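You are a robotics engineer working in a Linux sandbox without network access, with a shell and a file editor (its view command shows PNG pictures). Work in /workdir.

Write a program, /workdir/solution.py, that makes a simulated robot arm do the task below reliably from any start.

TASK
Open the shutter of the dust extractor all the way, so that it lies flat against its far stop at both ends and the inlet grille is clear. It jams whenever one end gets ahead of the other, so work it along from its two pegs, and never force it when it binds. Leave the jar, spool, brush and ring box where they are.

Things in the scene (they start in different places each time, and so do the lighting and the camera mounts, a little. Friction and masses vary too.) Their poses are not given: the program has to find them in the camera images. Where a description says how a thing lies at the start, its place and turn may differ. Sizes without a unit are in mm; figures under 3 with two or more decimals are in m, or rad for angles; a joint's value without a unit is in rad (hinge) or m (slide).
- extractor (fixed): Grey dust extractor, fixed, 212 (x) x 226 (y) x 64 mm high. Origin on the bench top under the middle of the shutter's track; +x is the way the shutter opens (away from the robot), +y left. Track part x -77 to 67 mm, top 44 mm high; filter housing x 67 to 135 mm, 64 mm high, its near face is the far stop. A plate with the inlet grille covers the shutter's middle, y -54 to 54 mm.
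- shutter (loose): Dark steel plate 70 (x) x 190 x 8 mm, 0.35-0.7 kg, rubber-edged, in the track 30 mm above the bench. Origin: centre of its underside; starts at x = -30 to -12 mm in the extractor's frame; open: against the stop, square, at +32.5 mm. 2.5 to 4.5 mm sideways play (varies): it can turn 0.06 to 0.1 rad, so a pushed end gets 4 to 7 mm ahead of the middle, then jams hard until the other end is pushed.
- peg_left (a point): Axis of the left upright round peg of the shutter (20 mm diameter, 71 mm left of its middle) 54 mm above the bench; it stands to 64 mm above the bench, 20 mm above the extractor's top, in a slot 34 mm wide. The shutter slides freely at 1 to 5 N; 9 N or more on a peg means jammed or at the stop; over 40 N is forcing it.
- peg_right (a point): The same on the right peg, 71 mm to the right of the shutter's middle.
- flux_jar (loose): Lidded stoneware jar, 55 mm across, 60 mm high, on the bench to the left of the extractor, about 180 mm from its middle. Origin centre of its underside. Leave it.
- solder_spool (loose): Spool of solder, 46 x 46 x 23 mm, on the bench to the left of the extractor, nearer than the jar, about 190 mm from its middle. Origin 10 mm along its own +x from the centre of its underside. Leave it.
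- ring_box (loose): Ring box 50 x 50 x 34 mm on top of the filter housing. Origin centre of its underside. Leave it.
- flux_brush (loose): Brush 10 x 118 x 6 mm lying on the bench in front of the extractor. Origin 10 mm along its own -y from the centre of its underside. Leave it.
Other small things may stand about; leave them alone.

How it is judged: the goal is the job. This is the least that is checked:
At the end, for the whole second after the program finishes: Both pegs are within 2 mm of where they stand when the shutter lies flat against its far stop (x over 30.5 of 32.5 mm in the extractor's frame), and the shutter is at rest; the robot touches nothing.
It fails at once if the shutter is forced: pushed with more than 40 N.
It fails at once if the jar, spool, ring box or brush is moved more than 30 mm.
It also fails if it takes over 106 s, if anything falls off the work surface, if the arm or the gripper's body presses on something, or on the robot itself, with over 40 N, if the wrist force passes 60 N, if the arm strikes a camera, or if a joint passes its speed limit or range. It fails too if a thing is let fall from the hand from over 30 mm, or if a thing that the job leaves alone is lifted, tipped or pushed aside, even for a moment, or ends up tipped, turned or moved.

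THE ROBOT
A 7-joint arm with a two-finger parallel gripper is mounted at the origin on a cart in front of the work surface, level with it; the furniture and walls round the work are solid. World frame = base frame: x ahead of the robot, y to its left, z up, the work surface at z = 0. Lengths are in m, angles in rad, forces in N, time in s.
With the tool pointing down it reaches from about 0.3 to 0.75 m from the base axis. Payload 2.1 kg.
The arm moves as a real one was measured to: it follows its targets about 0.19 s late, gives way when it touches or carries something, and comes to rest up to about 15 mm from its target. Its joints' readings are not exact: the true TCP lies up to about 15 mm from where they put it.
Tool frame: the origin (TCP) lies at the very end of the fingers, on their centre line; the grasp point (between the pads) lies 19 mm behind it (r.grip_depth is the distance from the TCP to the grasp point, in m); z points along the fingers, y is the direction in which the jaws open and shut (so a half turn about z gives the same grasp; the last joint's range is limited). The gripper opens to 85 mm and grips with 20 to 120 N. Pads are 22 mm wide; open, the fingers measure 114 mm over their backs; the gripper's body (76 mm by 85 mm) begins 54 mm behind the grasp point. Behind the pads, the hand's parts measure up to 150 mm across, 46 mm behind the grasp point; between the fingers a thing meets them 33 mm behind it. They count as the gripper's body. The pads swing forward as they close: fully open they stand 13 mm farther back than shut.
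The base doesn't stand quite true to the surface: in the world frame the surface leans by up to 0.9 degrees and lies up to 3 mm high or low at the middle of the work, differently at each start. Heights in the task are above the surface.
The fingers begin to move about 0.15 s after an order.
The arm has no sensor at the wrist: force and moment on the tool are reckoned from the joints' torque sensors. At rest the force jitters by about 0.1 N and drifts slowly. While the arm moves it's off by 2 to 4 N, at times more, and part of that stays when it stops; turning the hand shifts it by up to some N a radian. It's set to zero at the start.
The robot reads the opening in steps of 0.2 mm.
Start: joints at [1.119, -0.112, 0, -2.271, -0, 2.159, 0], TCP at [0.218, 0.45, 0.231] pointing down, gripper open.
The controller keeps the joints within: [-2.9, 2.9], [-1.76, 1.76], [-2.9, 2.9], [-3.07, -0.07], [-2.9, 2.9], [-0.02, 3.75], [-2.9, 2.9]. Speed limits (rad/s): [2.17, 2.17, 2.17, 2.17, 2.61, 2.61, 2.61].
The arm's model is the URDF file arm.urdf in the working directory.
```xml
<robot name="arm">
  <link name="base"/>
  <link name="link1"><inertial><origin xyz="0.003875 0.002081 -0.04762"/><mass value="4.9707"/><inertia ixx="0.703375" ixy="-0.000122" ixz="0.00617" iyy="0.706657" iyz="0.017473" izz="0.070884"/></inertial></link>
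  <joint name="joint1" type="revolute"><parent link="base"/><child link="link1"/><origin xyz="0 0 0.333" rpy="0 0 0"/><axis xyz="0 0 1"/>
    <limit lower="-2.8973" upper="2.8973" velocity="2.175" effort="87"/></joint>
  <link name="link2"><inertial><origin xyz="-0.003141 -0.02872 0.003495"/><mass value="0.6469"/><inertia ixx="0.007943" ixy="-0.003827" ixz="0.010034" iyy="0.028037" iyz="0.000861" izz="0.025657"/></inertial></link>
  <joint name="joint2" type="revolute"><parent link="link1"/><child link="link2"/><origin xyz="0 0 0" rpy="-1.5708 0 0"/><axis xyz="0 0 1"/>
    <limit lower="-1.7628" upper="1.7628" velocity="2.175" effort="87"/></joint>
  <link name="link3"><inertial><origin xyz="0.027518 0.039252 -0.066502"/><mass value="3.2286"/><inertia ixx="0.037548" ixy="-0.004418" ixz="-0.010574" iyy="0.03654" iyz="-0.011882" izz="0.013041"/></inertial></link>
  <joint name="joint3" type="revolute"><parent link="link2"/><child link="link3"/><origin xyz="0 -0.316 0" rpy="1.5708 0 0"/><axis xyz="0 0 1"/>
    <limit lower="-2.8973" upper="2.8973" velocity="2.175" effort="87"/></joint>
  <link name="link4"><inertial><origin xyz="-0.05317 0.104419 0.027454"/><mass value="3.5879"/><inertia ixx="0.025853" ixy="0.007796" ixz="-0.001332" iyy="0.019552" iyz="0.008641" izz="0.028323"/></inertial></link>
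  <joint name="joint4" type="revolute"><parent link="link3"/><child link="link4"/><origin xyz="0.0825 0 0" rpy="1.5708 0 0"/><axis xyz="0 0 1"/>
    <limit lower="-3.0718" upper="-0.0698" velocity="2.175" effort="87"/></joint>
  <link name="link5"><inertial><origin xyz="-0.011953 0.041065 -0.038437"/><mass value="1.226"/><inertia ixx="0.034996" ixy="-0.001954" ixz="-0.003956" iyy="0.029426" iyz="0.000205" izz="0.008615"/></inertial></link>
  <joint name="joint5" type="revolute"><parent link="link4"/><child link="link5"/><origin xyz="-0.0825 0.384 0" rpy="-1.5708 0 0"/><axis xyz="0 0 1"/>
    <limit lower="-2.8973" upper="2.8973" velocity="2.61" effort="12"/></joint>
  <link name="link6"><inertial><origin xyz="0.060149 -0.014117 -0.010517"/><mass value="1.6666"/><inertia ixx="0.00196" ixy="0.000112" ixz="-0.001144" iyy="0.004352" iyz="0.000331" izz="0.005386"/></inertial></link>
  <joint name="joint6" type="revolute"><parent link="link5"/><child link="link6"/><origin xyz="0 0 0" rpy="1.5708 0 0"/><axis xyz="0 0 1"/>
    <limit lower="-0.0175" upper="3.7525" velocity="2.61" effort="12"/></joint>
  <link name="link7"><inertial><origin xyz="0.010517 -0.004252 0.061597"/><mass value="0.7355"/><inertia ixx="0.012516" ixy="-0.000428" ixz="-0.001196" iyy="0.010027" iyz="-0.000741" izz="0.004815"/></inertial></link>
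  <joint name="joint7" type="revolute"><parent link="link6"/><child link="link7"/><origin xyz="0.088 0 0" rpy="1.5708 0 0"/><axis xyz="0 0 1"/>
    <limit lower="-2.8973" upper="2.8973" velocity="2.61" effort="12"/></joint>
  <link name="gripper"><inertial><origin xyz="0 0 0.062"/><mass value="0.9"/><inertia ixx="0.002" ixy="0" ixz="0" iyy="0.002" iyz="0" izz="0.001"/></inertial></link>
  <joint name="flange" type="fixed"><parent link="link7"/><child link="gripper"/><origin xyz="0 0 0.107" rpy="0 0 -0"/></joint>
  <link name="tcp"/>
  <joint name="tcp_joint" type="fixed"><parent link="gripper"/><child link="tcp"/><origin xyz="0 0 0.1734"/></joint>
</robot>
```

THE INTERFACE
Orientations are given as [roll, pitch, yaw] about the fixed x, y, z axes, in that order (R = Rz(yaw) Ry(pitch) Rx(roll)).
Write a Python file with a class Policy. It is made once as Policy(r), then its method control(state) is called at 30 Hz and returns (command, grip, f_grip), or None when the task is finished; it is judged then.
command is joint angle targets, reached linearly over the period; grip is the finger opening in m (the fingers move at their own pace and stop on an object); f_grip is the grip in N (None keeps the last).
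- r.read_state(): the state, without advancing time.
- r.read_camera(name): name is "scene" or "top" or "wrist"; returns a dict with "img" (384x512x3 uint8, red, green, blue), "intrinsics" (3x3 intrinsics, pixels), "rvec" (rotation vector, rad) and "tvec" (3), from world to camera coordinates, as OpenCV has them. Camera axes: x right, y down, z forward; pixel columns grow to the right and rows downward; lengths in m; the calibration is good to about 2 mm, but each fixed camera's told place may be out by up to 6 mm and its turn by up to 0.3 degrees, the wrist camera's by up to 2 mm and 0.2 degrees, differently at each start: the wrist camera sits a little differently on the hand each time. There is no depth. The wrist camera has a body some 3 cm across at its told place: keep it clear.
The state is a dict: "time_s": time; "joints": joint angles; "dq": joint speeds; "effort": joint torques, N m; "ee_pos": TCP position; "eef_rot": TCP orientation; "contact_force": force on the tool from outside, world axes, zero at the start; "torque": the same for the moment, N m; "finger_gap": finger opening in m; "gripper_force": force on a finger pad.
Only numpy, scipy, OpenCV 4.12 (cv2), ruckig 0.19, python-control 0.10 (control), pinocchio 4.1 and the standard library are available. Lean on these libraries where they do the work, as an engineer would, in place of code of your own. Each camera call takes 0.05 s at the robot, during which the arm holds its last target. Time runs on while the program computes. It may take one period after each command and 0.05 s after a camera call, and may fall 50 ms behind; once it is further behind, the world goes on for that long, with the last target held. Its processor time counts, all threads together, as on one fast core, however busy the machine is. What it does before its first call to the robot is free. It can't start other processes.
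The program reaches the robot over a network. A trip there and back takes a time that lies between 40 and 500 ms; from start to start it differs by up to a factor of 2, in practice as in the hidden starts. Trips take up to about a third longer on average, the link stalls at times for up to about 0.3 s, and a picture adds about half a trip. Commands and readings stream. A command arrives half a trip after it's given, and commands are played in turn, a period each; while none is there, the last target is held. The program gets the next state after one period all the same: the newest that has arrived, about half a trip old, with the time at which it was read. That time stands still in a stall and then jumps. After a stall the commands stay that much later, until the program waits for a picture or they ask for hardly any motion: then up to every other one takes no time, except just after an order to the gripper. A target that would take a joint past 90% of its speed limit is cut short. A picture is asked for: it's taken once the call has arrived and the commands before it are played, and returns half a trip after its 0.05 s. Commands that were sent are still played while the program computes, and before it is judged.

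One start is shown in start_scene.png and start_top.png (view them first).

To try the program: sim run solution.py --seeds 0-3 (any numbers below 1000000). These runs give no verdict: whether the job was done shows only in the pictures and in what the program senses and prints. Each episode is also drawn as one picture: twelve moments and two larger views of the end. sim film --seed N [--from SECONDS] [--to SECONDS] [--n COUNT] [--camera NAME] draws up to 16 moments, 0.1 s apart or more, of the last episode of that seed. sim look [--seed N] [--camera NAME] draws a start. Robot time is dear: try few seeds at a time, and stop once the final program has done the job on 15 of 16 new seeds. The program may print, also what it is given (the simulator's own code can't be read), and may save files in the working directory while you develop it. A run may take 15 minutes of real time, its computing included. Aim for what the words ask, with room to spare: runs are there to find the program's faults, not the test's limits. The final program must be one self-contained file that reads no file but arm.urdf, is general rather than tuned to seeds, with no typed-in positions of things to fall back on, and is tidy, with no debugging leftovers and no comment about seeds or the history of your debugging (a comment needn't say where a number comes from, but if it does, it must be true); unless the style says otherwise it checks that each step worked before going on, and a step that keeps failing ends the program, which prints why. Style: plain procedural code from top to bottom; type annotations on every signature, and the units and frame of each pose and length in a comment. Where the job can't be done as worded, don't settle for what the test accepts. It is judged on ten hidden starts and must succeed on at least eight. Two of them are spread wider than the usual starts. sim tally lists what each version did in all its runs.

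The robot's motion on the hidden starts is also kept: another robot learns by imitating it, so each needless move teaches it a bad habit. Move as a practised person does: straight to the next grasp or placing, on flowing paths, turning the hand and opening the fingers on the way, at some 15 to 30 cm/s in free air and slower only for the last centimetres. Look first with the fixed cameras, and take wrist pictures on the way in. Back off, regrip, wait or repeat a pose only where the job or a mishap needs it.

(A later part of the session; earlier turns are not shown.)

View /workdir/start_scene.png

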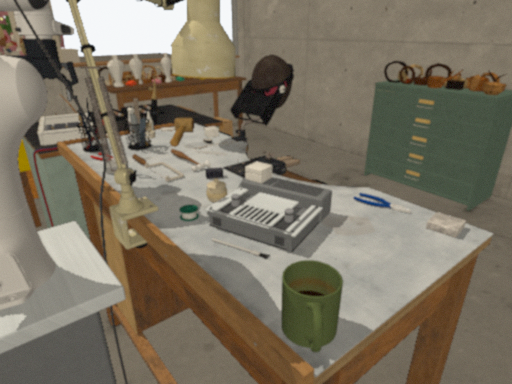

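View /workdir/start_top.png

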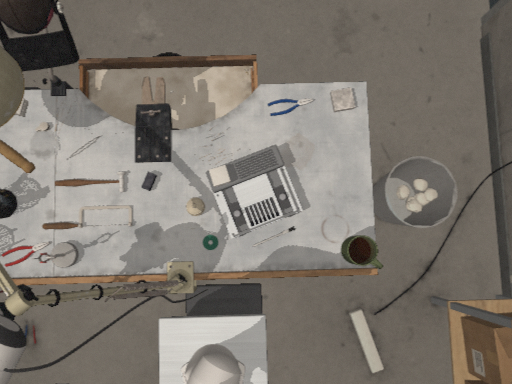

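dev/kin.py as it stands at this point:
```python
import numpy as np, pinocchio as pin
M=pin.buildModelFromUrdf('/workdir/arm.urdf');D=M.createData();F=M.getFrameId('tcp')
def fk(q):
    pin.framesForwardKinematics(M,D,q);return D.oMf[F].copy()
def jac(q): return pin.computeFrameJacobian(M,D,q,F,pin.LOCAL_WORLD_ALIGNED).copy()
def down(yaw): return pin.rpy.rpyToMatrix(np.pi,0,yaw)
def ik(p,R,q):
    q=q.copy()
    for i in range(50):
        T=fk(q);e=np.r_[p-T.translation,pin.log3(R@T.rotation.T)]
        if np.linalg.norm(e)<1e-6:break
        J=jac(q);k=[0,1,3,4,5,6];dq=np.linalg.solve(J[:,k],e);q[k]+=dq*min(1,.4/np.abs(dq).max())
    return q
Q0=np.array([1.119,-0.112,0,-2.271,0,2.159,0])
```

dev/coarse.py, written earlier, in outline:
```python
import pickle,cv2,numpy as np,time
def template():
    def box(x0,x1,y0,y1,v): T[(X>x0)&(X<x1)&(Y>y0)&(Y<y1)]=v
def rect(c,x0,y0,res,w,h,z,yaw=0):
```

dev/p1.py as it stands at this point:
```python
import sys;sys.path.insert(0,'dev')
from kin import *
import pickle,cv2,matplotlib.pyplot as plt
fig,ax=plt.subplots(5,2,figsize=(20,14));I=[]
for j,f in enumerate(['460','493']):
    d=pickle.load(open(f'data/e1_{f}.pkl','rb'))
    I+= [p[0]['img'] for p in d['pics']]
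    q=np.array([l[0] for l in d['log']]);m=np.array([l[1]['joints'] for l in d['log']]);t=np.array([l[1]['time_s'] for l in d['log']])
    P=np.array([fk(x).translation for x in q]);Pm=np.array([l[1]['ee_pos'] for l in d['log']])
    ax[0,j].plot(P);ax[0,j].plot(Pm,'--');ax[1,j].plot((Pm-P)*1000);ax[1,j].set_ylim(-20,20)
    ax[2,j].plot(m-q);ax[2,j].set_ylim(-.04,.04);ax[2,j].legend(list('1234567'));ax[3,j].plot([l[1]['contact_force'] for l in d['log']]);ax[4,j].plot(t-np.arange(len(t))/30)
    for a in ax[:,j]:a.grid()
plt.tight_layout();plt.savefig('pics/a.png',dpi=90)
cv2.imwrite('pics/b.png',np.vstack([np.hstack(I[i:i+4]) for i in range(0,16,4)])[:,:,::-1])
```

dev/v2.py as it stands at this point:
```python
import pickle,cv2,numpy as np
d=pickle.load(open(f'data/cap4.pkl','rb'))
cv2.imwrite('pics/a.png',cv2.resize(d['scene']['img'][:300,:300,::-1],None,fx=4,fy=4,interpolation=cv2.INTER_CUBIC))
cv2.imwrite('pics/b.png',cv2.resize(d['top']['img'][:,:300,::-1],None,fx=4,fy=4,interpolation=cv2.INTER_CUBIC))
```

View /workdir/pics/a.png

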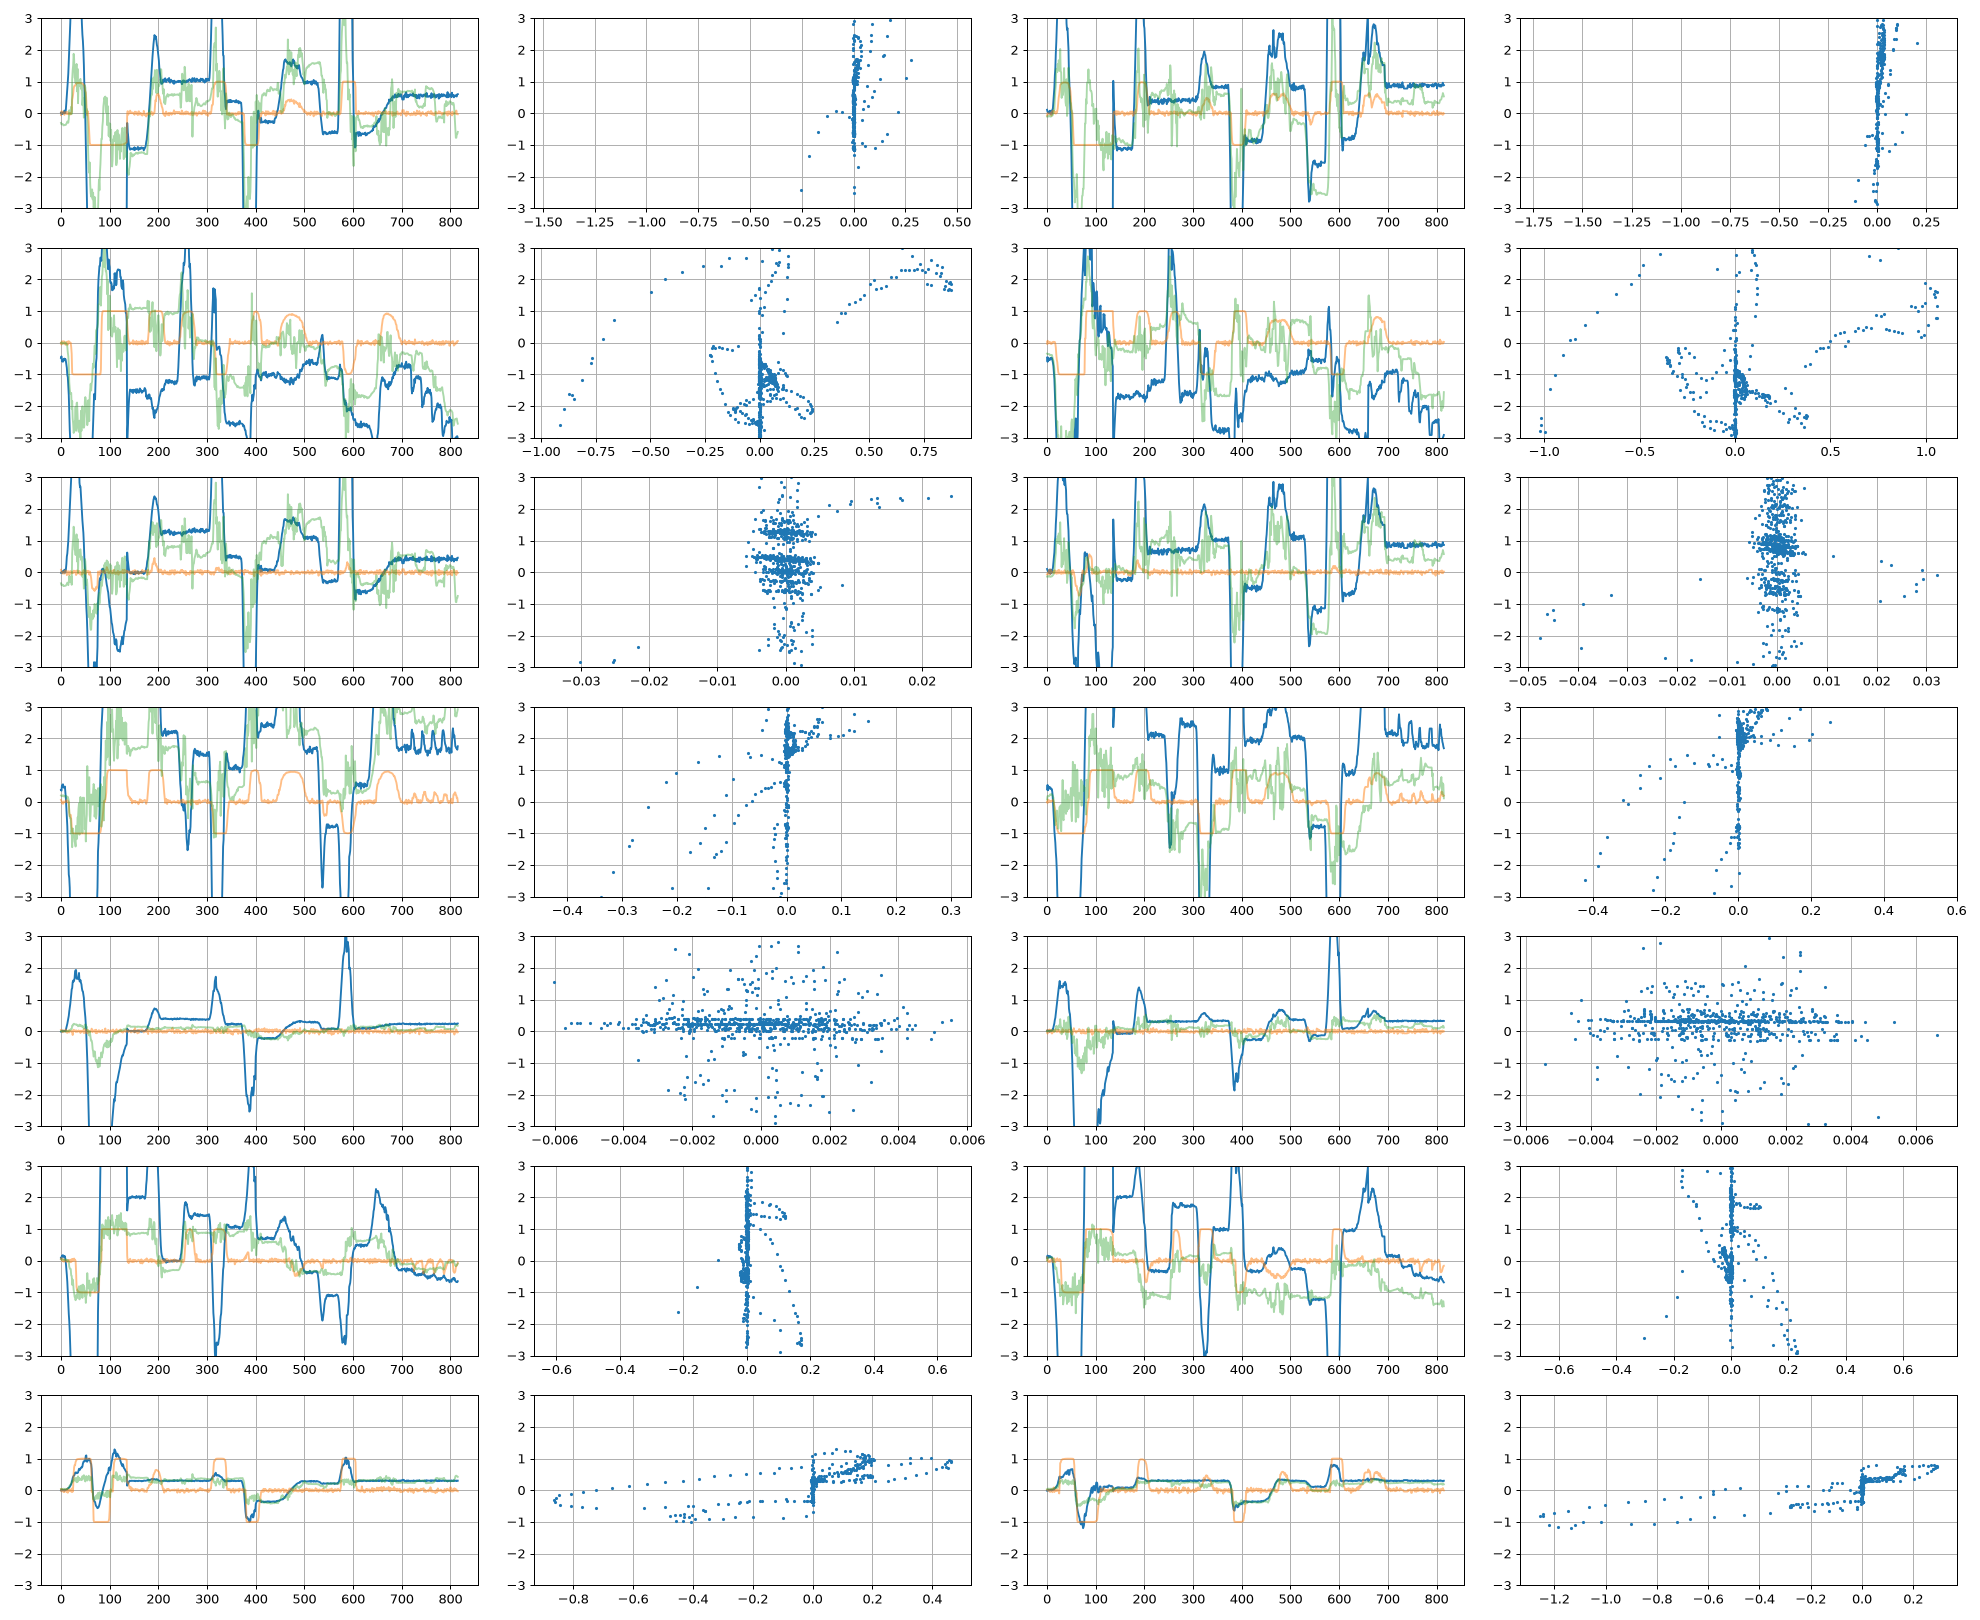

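```bash
cd /workdir; cat > dev/id2.py <<'E'
import sys;sys.path.insert(0,'dev')
from kin import *
import pickle,matplotlib.pyplot as plt
from scipy.optimize import least_squares
from scipy.signal import savgol_filter
np.set_printoptions(precision=3,suppress=True,linewidth=150)
DD=[]
for f in ['460','493']:
    d=pickle.load(open(f'data/e1_{f}.pkl','rb'))
    q=np.array([l[0] for l in d['log']]);m=np.array([l[1]['joints'] for l in d['log']]);v=np.array([l[1]['dq'] for l in d['log']]);t=np.array([l[1]['time_s'] for l in d['log']])
    pk=[p[2] for p in d['pics']]
    # nominal send time of each command: state times with jitter removed per segment
    ts=np.arange(len(t))/30.;seg=[1]+pk+[len(t)]
    for a,b in zip(seg[:-1],seg[1:]): ts[a:b]+=np.percentile(t[a:b]-ts[a:b],80)
    ts[0]=ts[1]-1/30
    tu,iu=np.unique(t,return_index=True);acc=np.gradient(v[iu],tu,axis=0);acc=savgol_filter(acc,7,2,axis=0)
    m=m[iu];v=v[iu];J=np.array([jac(x) for x in m]);Mm=np.array([pin.crba(M,D,x).copy() for x in m])
    A=np.einsum('kai,kaj->kij',J[:,:3],J[:,:3]);B=np.einsum('kai,kaj->kij',J[:,3:],J[:,3:])
    DD.append((ts,q,tu,m,v,acc,A,B,np.einsum('kij,kj->ki',Mm,acc)))
Kq=np.array([40,30,50,25,35,25,10.]);Kqd=np.array([4,6,5,5,3,2,1.])
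mv=lambda A,x:np.einsum('kij,kj->ki',A,x)
def tau(p,j):
    ts,q,t,m,v,acc,A,B,Ma=DD[j]
    e=np.array([np.interp(t-p[j],ts,q[:,i]) for i in range(7)]).T-m
    return Kq*e+100*p[2]*mv(A,e)+p[3]*mv(B,e)-p[9:16]*v-p[4]*mv(A,v)-p[5]*mv(B,v)-p[6]*Ma-p[7]*acc
def res(p):
    R=[]
    for j in range(2):
        v=DD[j][4];r=tau(p,j)-p[16:23]*np.sign(v)-p[23+7*j:30+7*j];R.append(r[np.abs(v)>.012])
    return np.concatenate(R+[(p[9:16]-Kqd)*.1,p[23:]*.3])
p0=np.r_[.27,.33,4,15,37,2,1,.1,0,Kqd,np.ones(7)*.7,np.zeros(14)]
r=least_squares(res,p0,loss='soft_l1',f_scale=.2);p=r.x;print(p[:9],p[9:16],p[16:23],p[23:30],p[30:],np.median(np.abs(r.fun)),sep='\n')
fig,ax=plt.subplots(7,4,figsize=(22,18))
for j in range(2):
    T=tau(p,j);v=DD[j][4]
    for i in range(7):
        ax[i,2*j].plot(T[:,i]);ax[i,2*j].plot(np.tanh(v[:,i]*50),alpha=.5);ax[i,2*j].set_ylim(-3,3);ax[i,2*j].grid()
        ax[i,2*j+1].plot(v[:,i],T[:,i],'.',ms=3);ax[i,2*j+1].set_ylim(-3,3);ax[i,2*j+1].set_xlim(-.5,.5);ax[i,2*j+1].grid()
plt.tight_layout();plt.savefig('pics/a.png',dpi=80)
E
python3 dev/id2.py
```

View /workdir/pics/a.png

```text
[   0.429    0.456   -0.293    3.496   -7.442    0.241    0.146    0.03  -637.629]
[3.079 3.587 3.845 3.321 3.    0.59  0.713]
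[   0.234    0.39    -0.064    0.368 2042.687    0.6      0.157]
[-0.126 -0.153  0.397 -0.024  0.    -0.104  0.005]
[-0.153 -0.073  0.452  0.004  0.    -0.101  0.025]
0.08921583978809819
```

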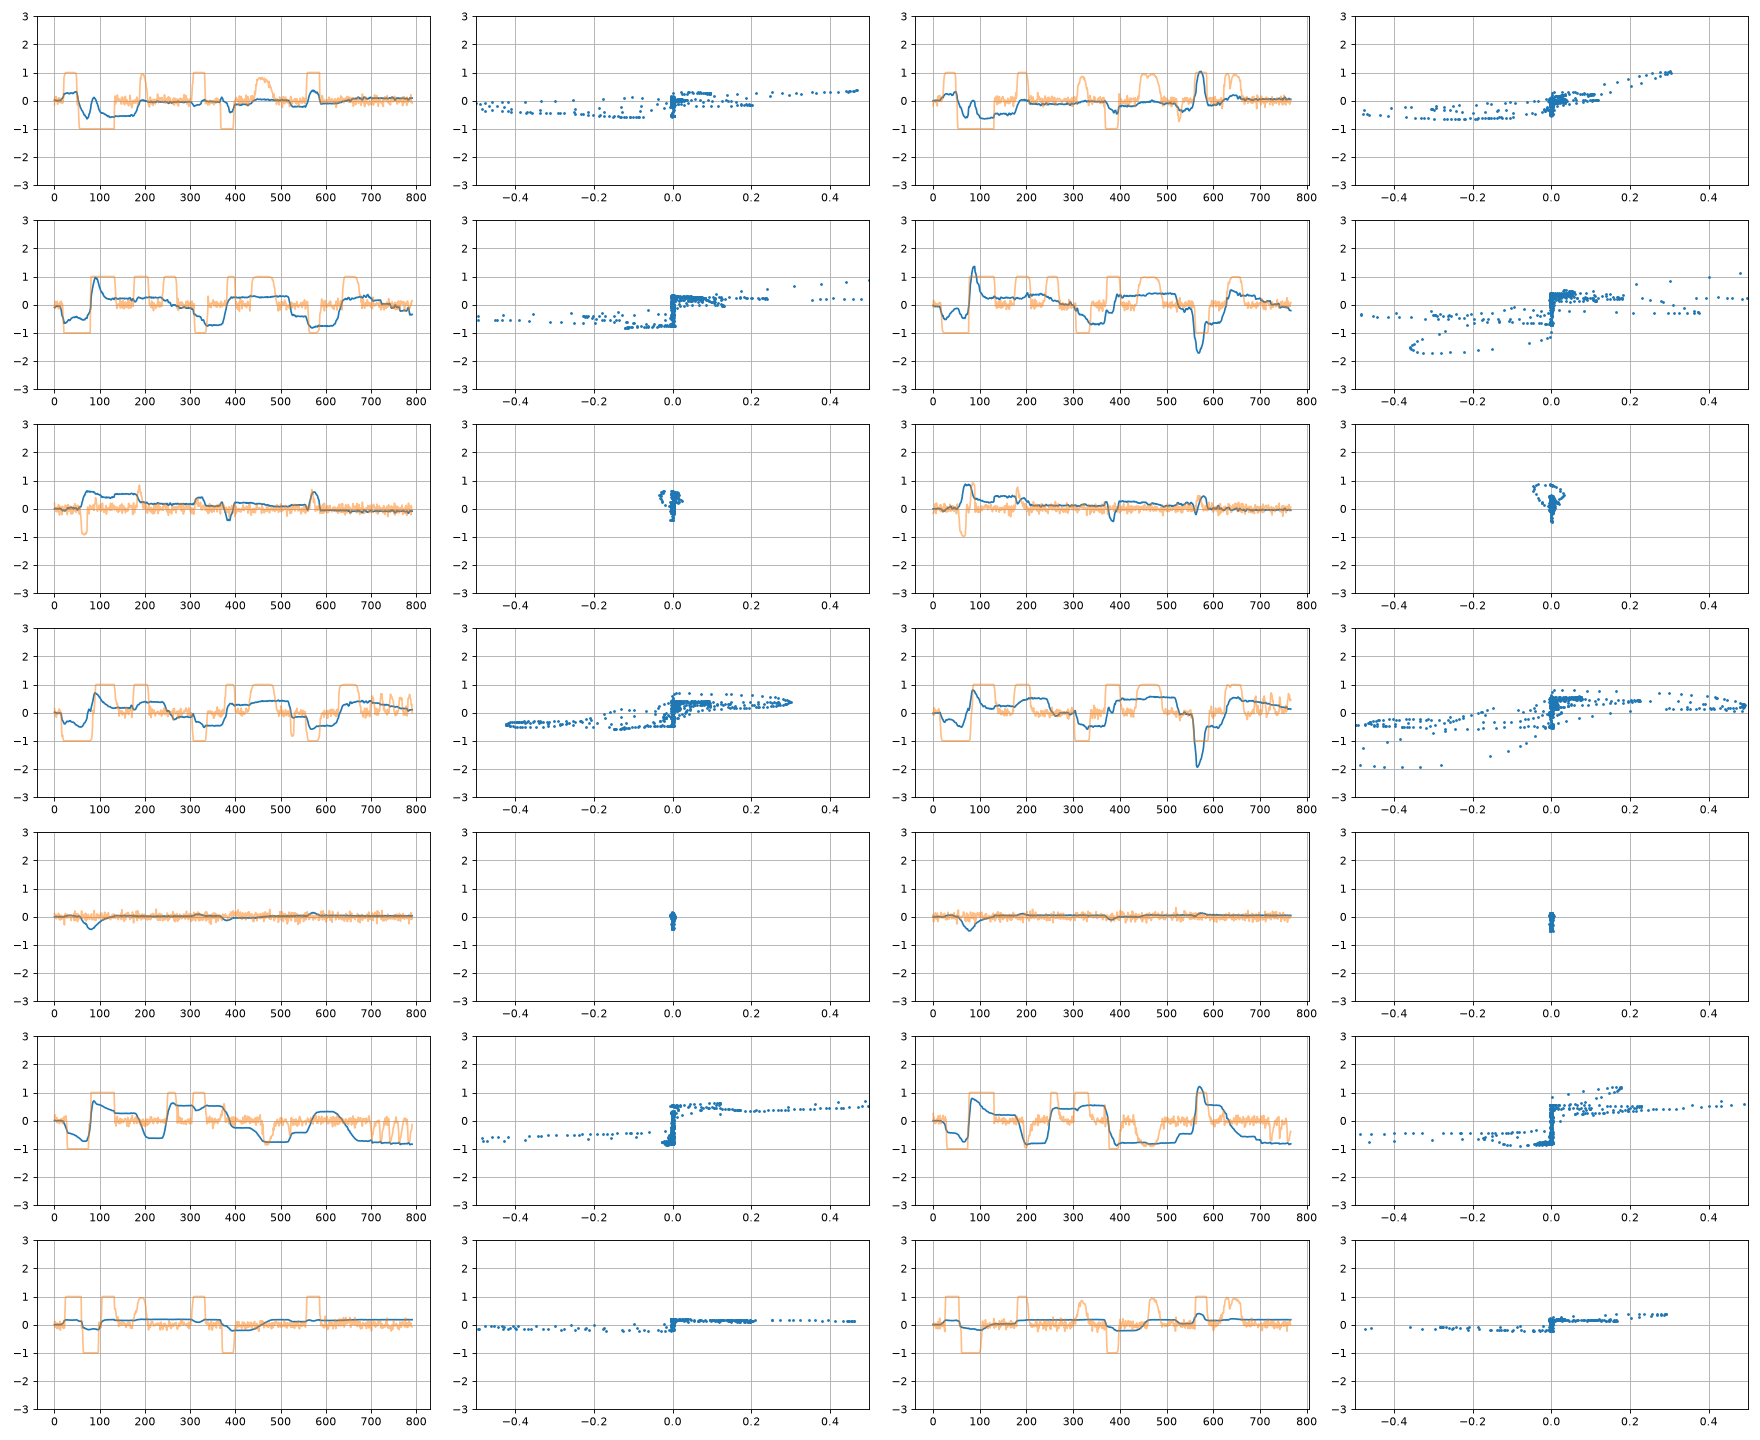

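```bash
cd /workdir; cat > dev/z.py <<'E'
import sys;sys.path.insert(0,'dev')
import pickle,cv2,numpy as np
for f,o in(('460','a'),('493','b')):
    d=pickle.load(open(f'data/e1_{f}.pkl','rb'))
    im=d['pics'][3][0]['img']; im=(255*(im/255.)**.7).astype(np.uint8)
    cv2.imwrite(f'pics/{o}.png',cv2.resize(im[:,:,::-1],None,fx=3.5,fy=3.5,interpolation=cv2.INTER_CUBIC))
E
python3 dev/z.py
```

View /workdir/pics/a.png

View /workdir/pics/b.png

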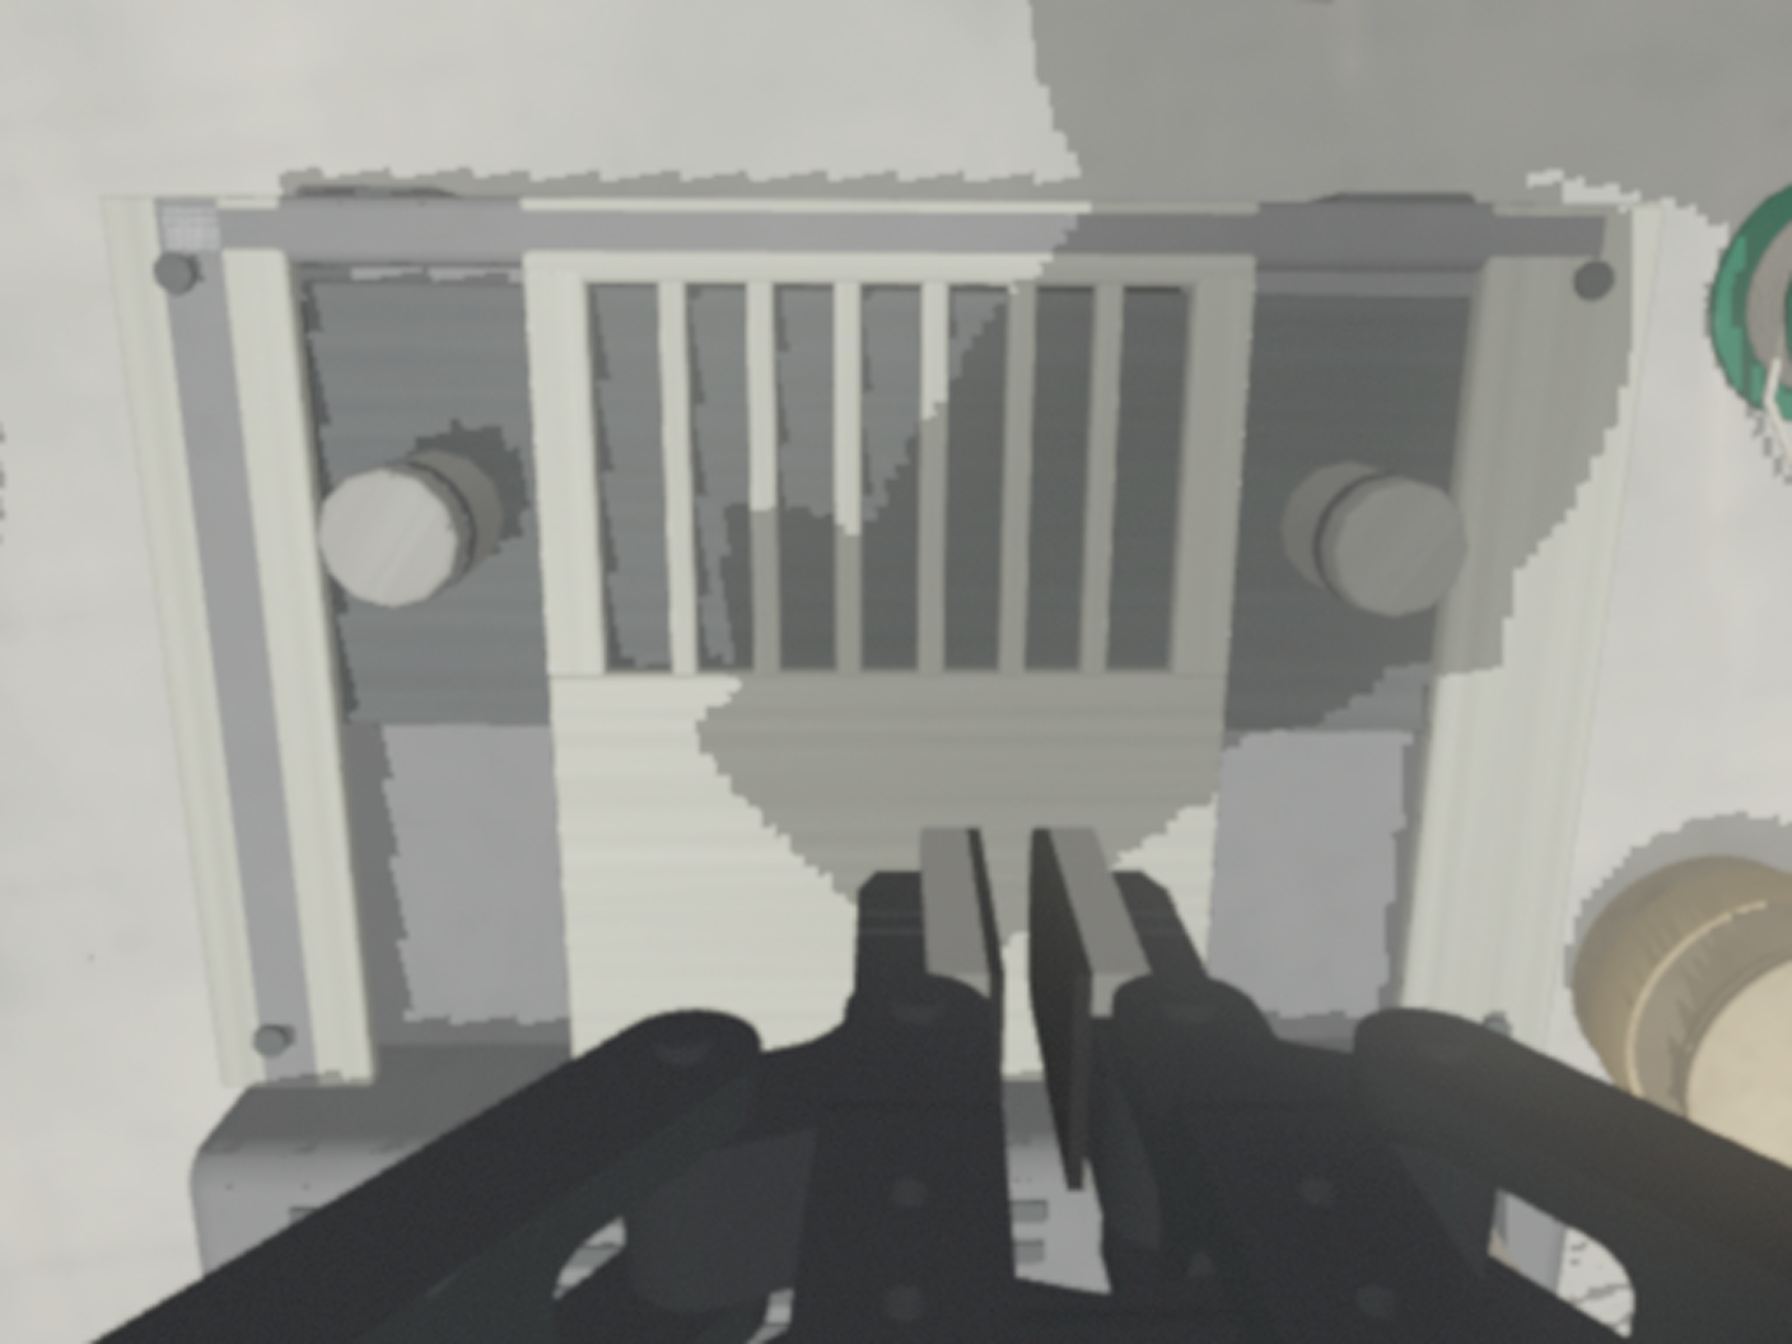

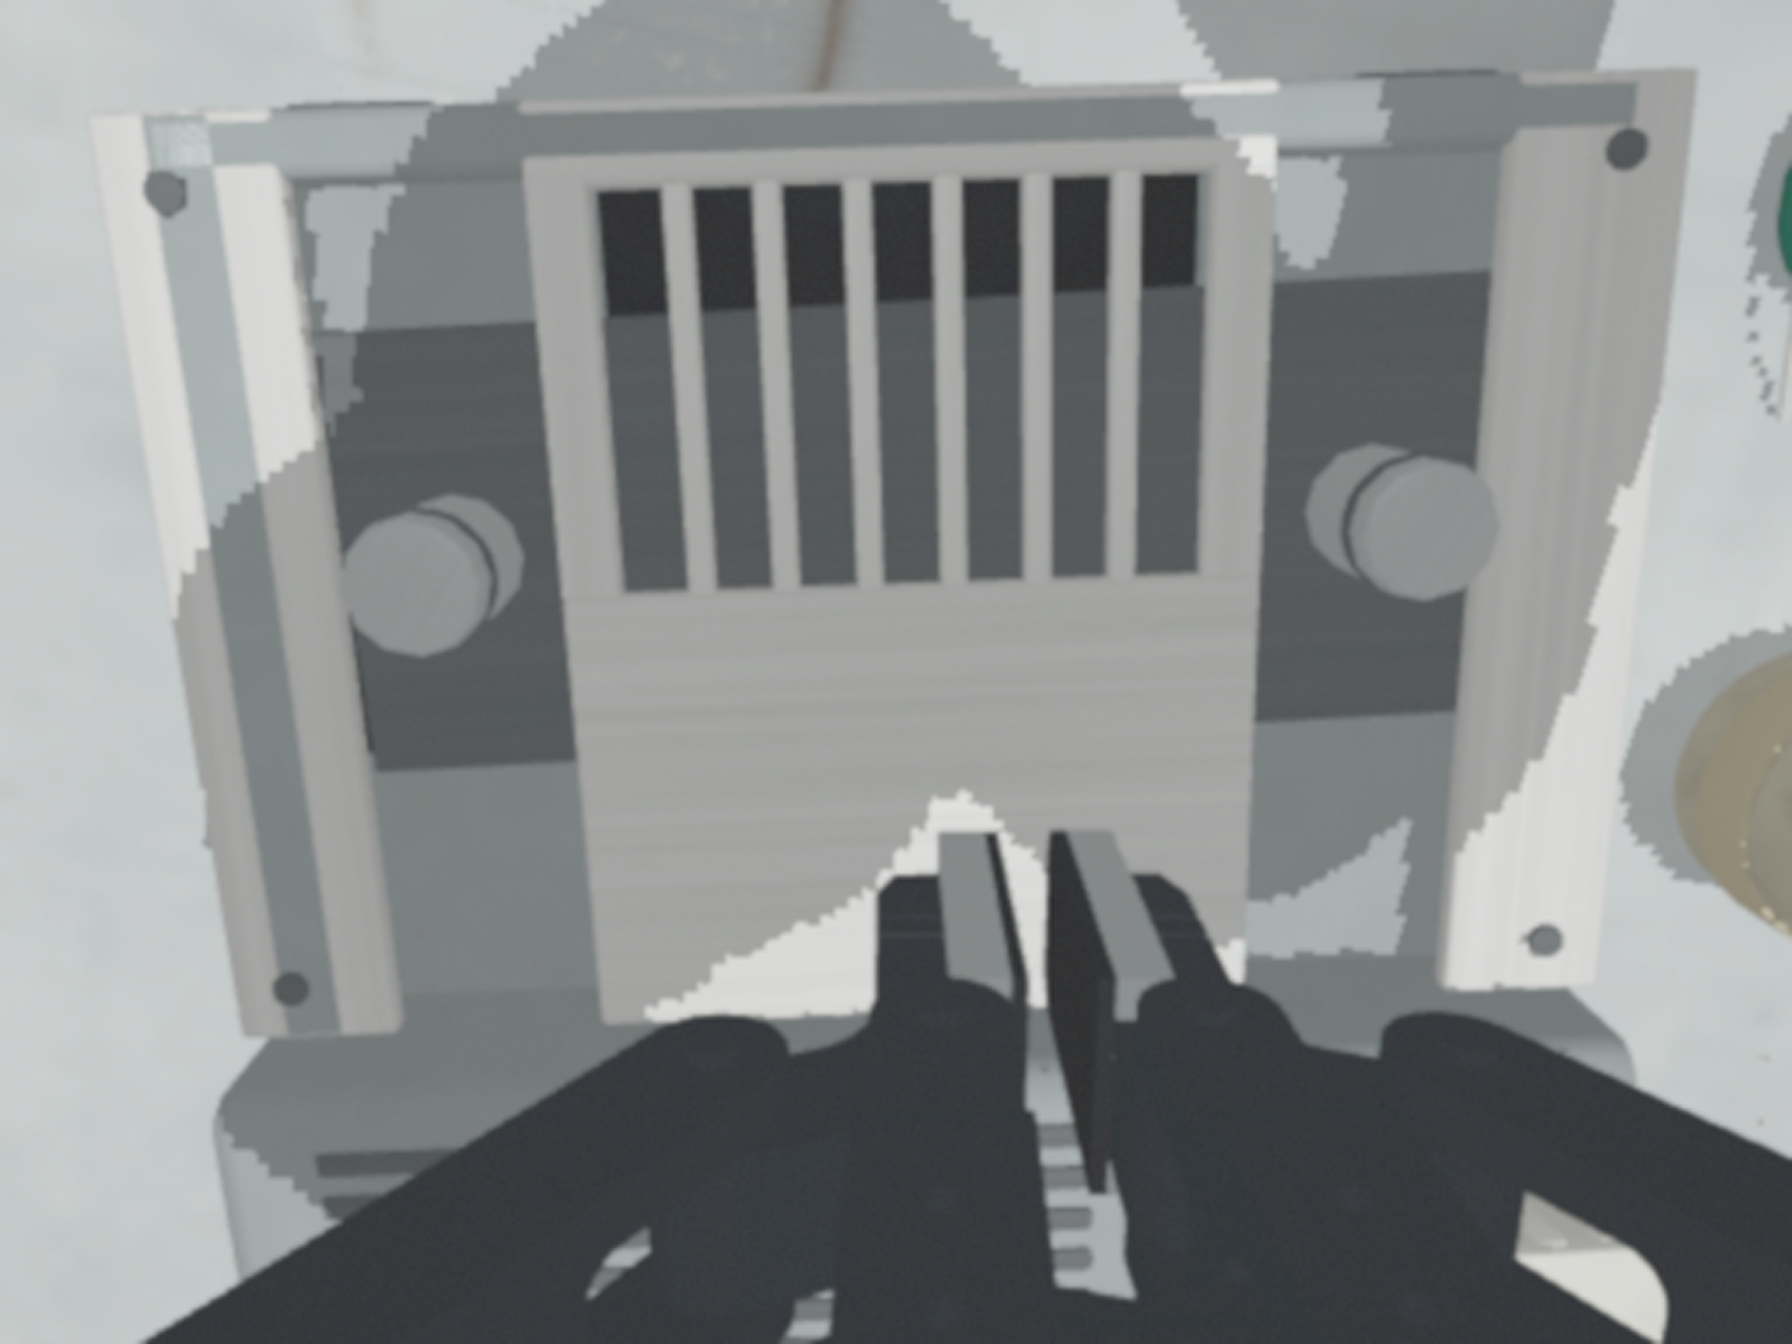

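```bash
cd /workdir; cat > dev/z2.py <<'E'
import sys;sys.path.insert(0,'dev')
import pickle,cv2,numpy as np,matplotlib.pyplot as plt
from coarse import rect
d=pickle.load(open(f'data/e1_493.pkl','rb'));c=d['pics'][3][0]
O=np.array([[-77,-113,44],[-77,113,44],[67,-113,44],[67,113,44],[-77,-54,44],[-77,54,44],[67,-54,44]])/1000
U=(np.array([[90,115],[1696,69],[246,1036],[1593,986],[519,102],[1278,80],[604,1024.]])+.5)/3.5-.5
ok,rv,tv=cv2.solvePnP(O,U,c['intrinsics'],None,flags=cv2.SOLVEPNP_IPPE);rv,tv=cv2.solvePnPRefineLM(O,U,c['intrinsics'],None,rv,tv)
print(cv2.projectPoints(O,rv,tv,c['intrinsics'],None)[0][:,0]-U)
R=cv2.Rodrigues(c['rvec'])[0];Rm=cv2.Rodrigues(rv)[0]
print(R.T@(tv[:,0]-c['tvec']),cv2.Rodrigues(R.T@Rm)[0].T,d['E'])
c2=dict(c,rvec=rv[:,0],tvec=tv[:,0])
im=rect(c2,-.09,-.125,.0002,850,1250,.044)
fig,ax=plt.subplots(1,2,figsize=(22,15));ax[0].imshow(im,extent=(-90.1,79.9,124.9,-125.1));ax[0].set_xticks(np.arange(-90,80,10));ax[0].set_yticks(np.arange(-120,125,10))
ax[1].imshow(rect(c2,-.09,-.125,.0002,850,1250,.064),extent=(-90.1,79.9,124.9,-125.1));ax[1].set_xticks(np.arange(-90,80,10));ax[1].set_yticks(np.arange(-120,125,10));ax[1].grid(alpha=.4)
plt.tight_layout();plt.savefig('pics/a.png',dpi=80)
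from scipy.signal import find_peaks
g=im.mean(2)
def ed(p,o):
    p=np.gradient(cv2.GaussianBlur(p[:,None],(0,0),1.5)[:,0]);k=find_peaks(np.abs(p),height=1.5)[0];print([(round(o+i*.2,1),round(p[i],1)) for i in k.tolist() for p in [p.tolist()]])
ed(g[:,250:350].mean(1),-125);ed(g[:,520:560].mean(1),-125)
for y in(0,-39,39,-78,78,-50,-110):ed(g[int((y+123)*5):int((y+127)*5)].mean(0),-90)
E
python3 dev/z2.py
```

View /workdir/pics/a.png

```text
[[ 154.91604299  142.85079572]
 [-271.42542471  149.55170313]
 [ 137.45986034  -92.61722655]
 [-212.32456734  -80.29319466]
 [  39.94386673  145.05953062]
 [-161.43945015  148.27959706]
 [  43.4117411   -89.64939918]]
[ 0.75789436 -0.3827729  -1.00795297] [[0.75897214 0.56388709 0.70645786]] [ 0.49344058 -0.3120358   0.17453293]
[]
[]
[]
[]
[]
[]
[]
[]
[]
```

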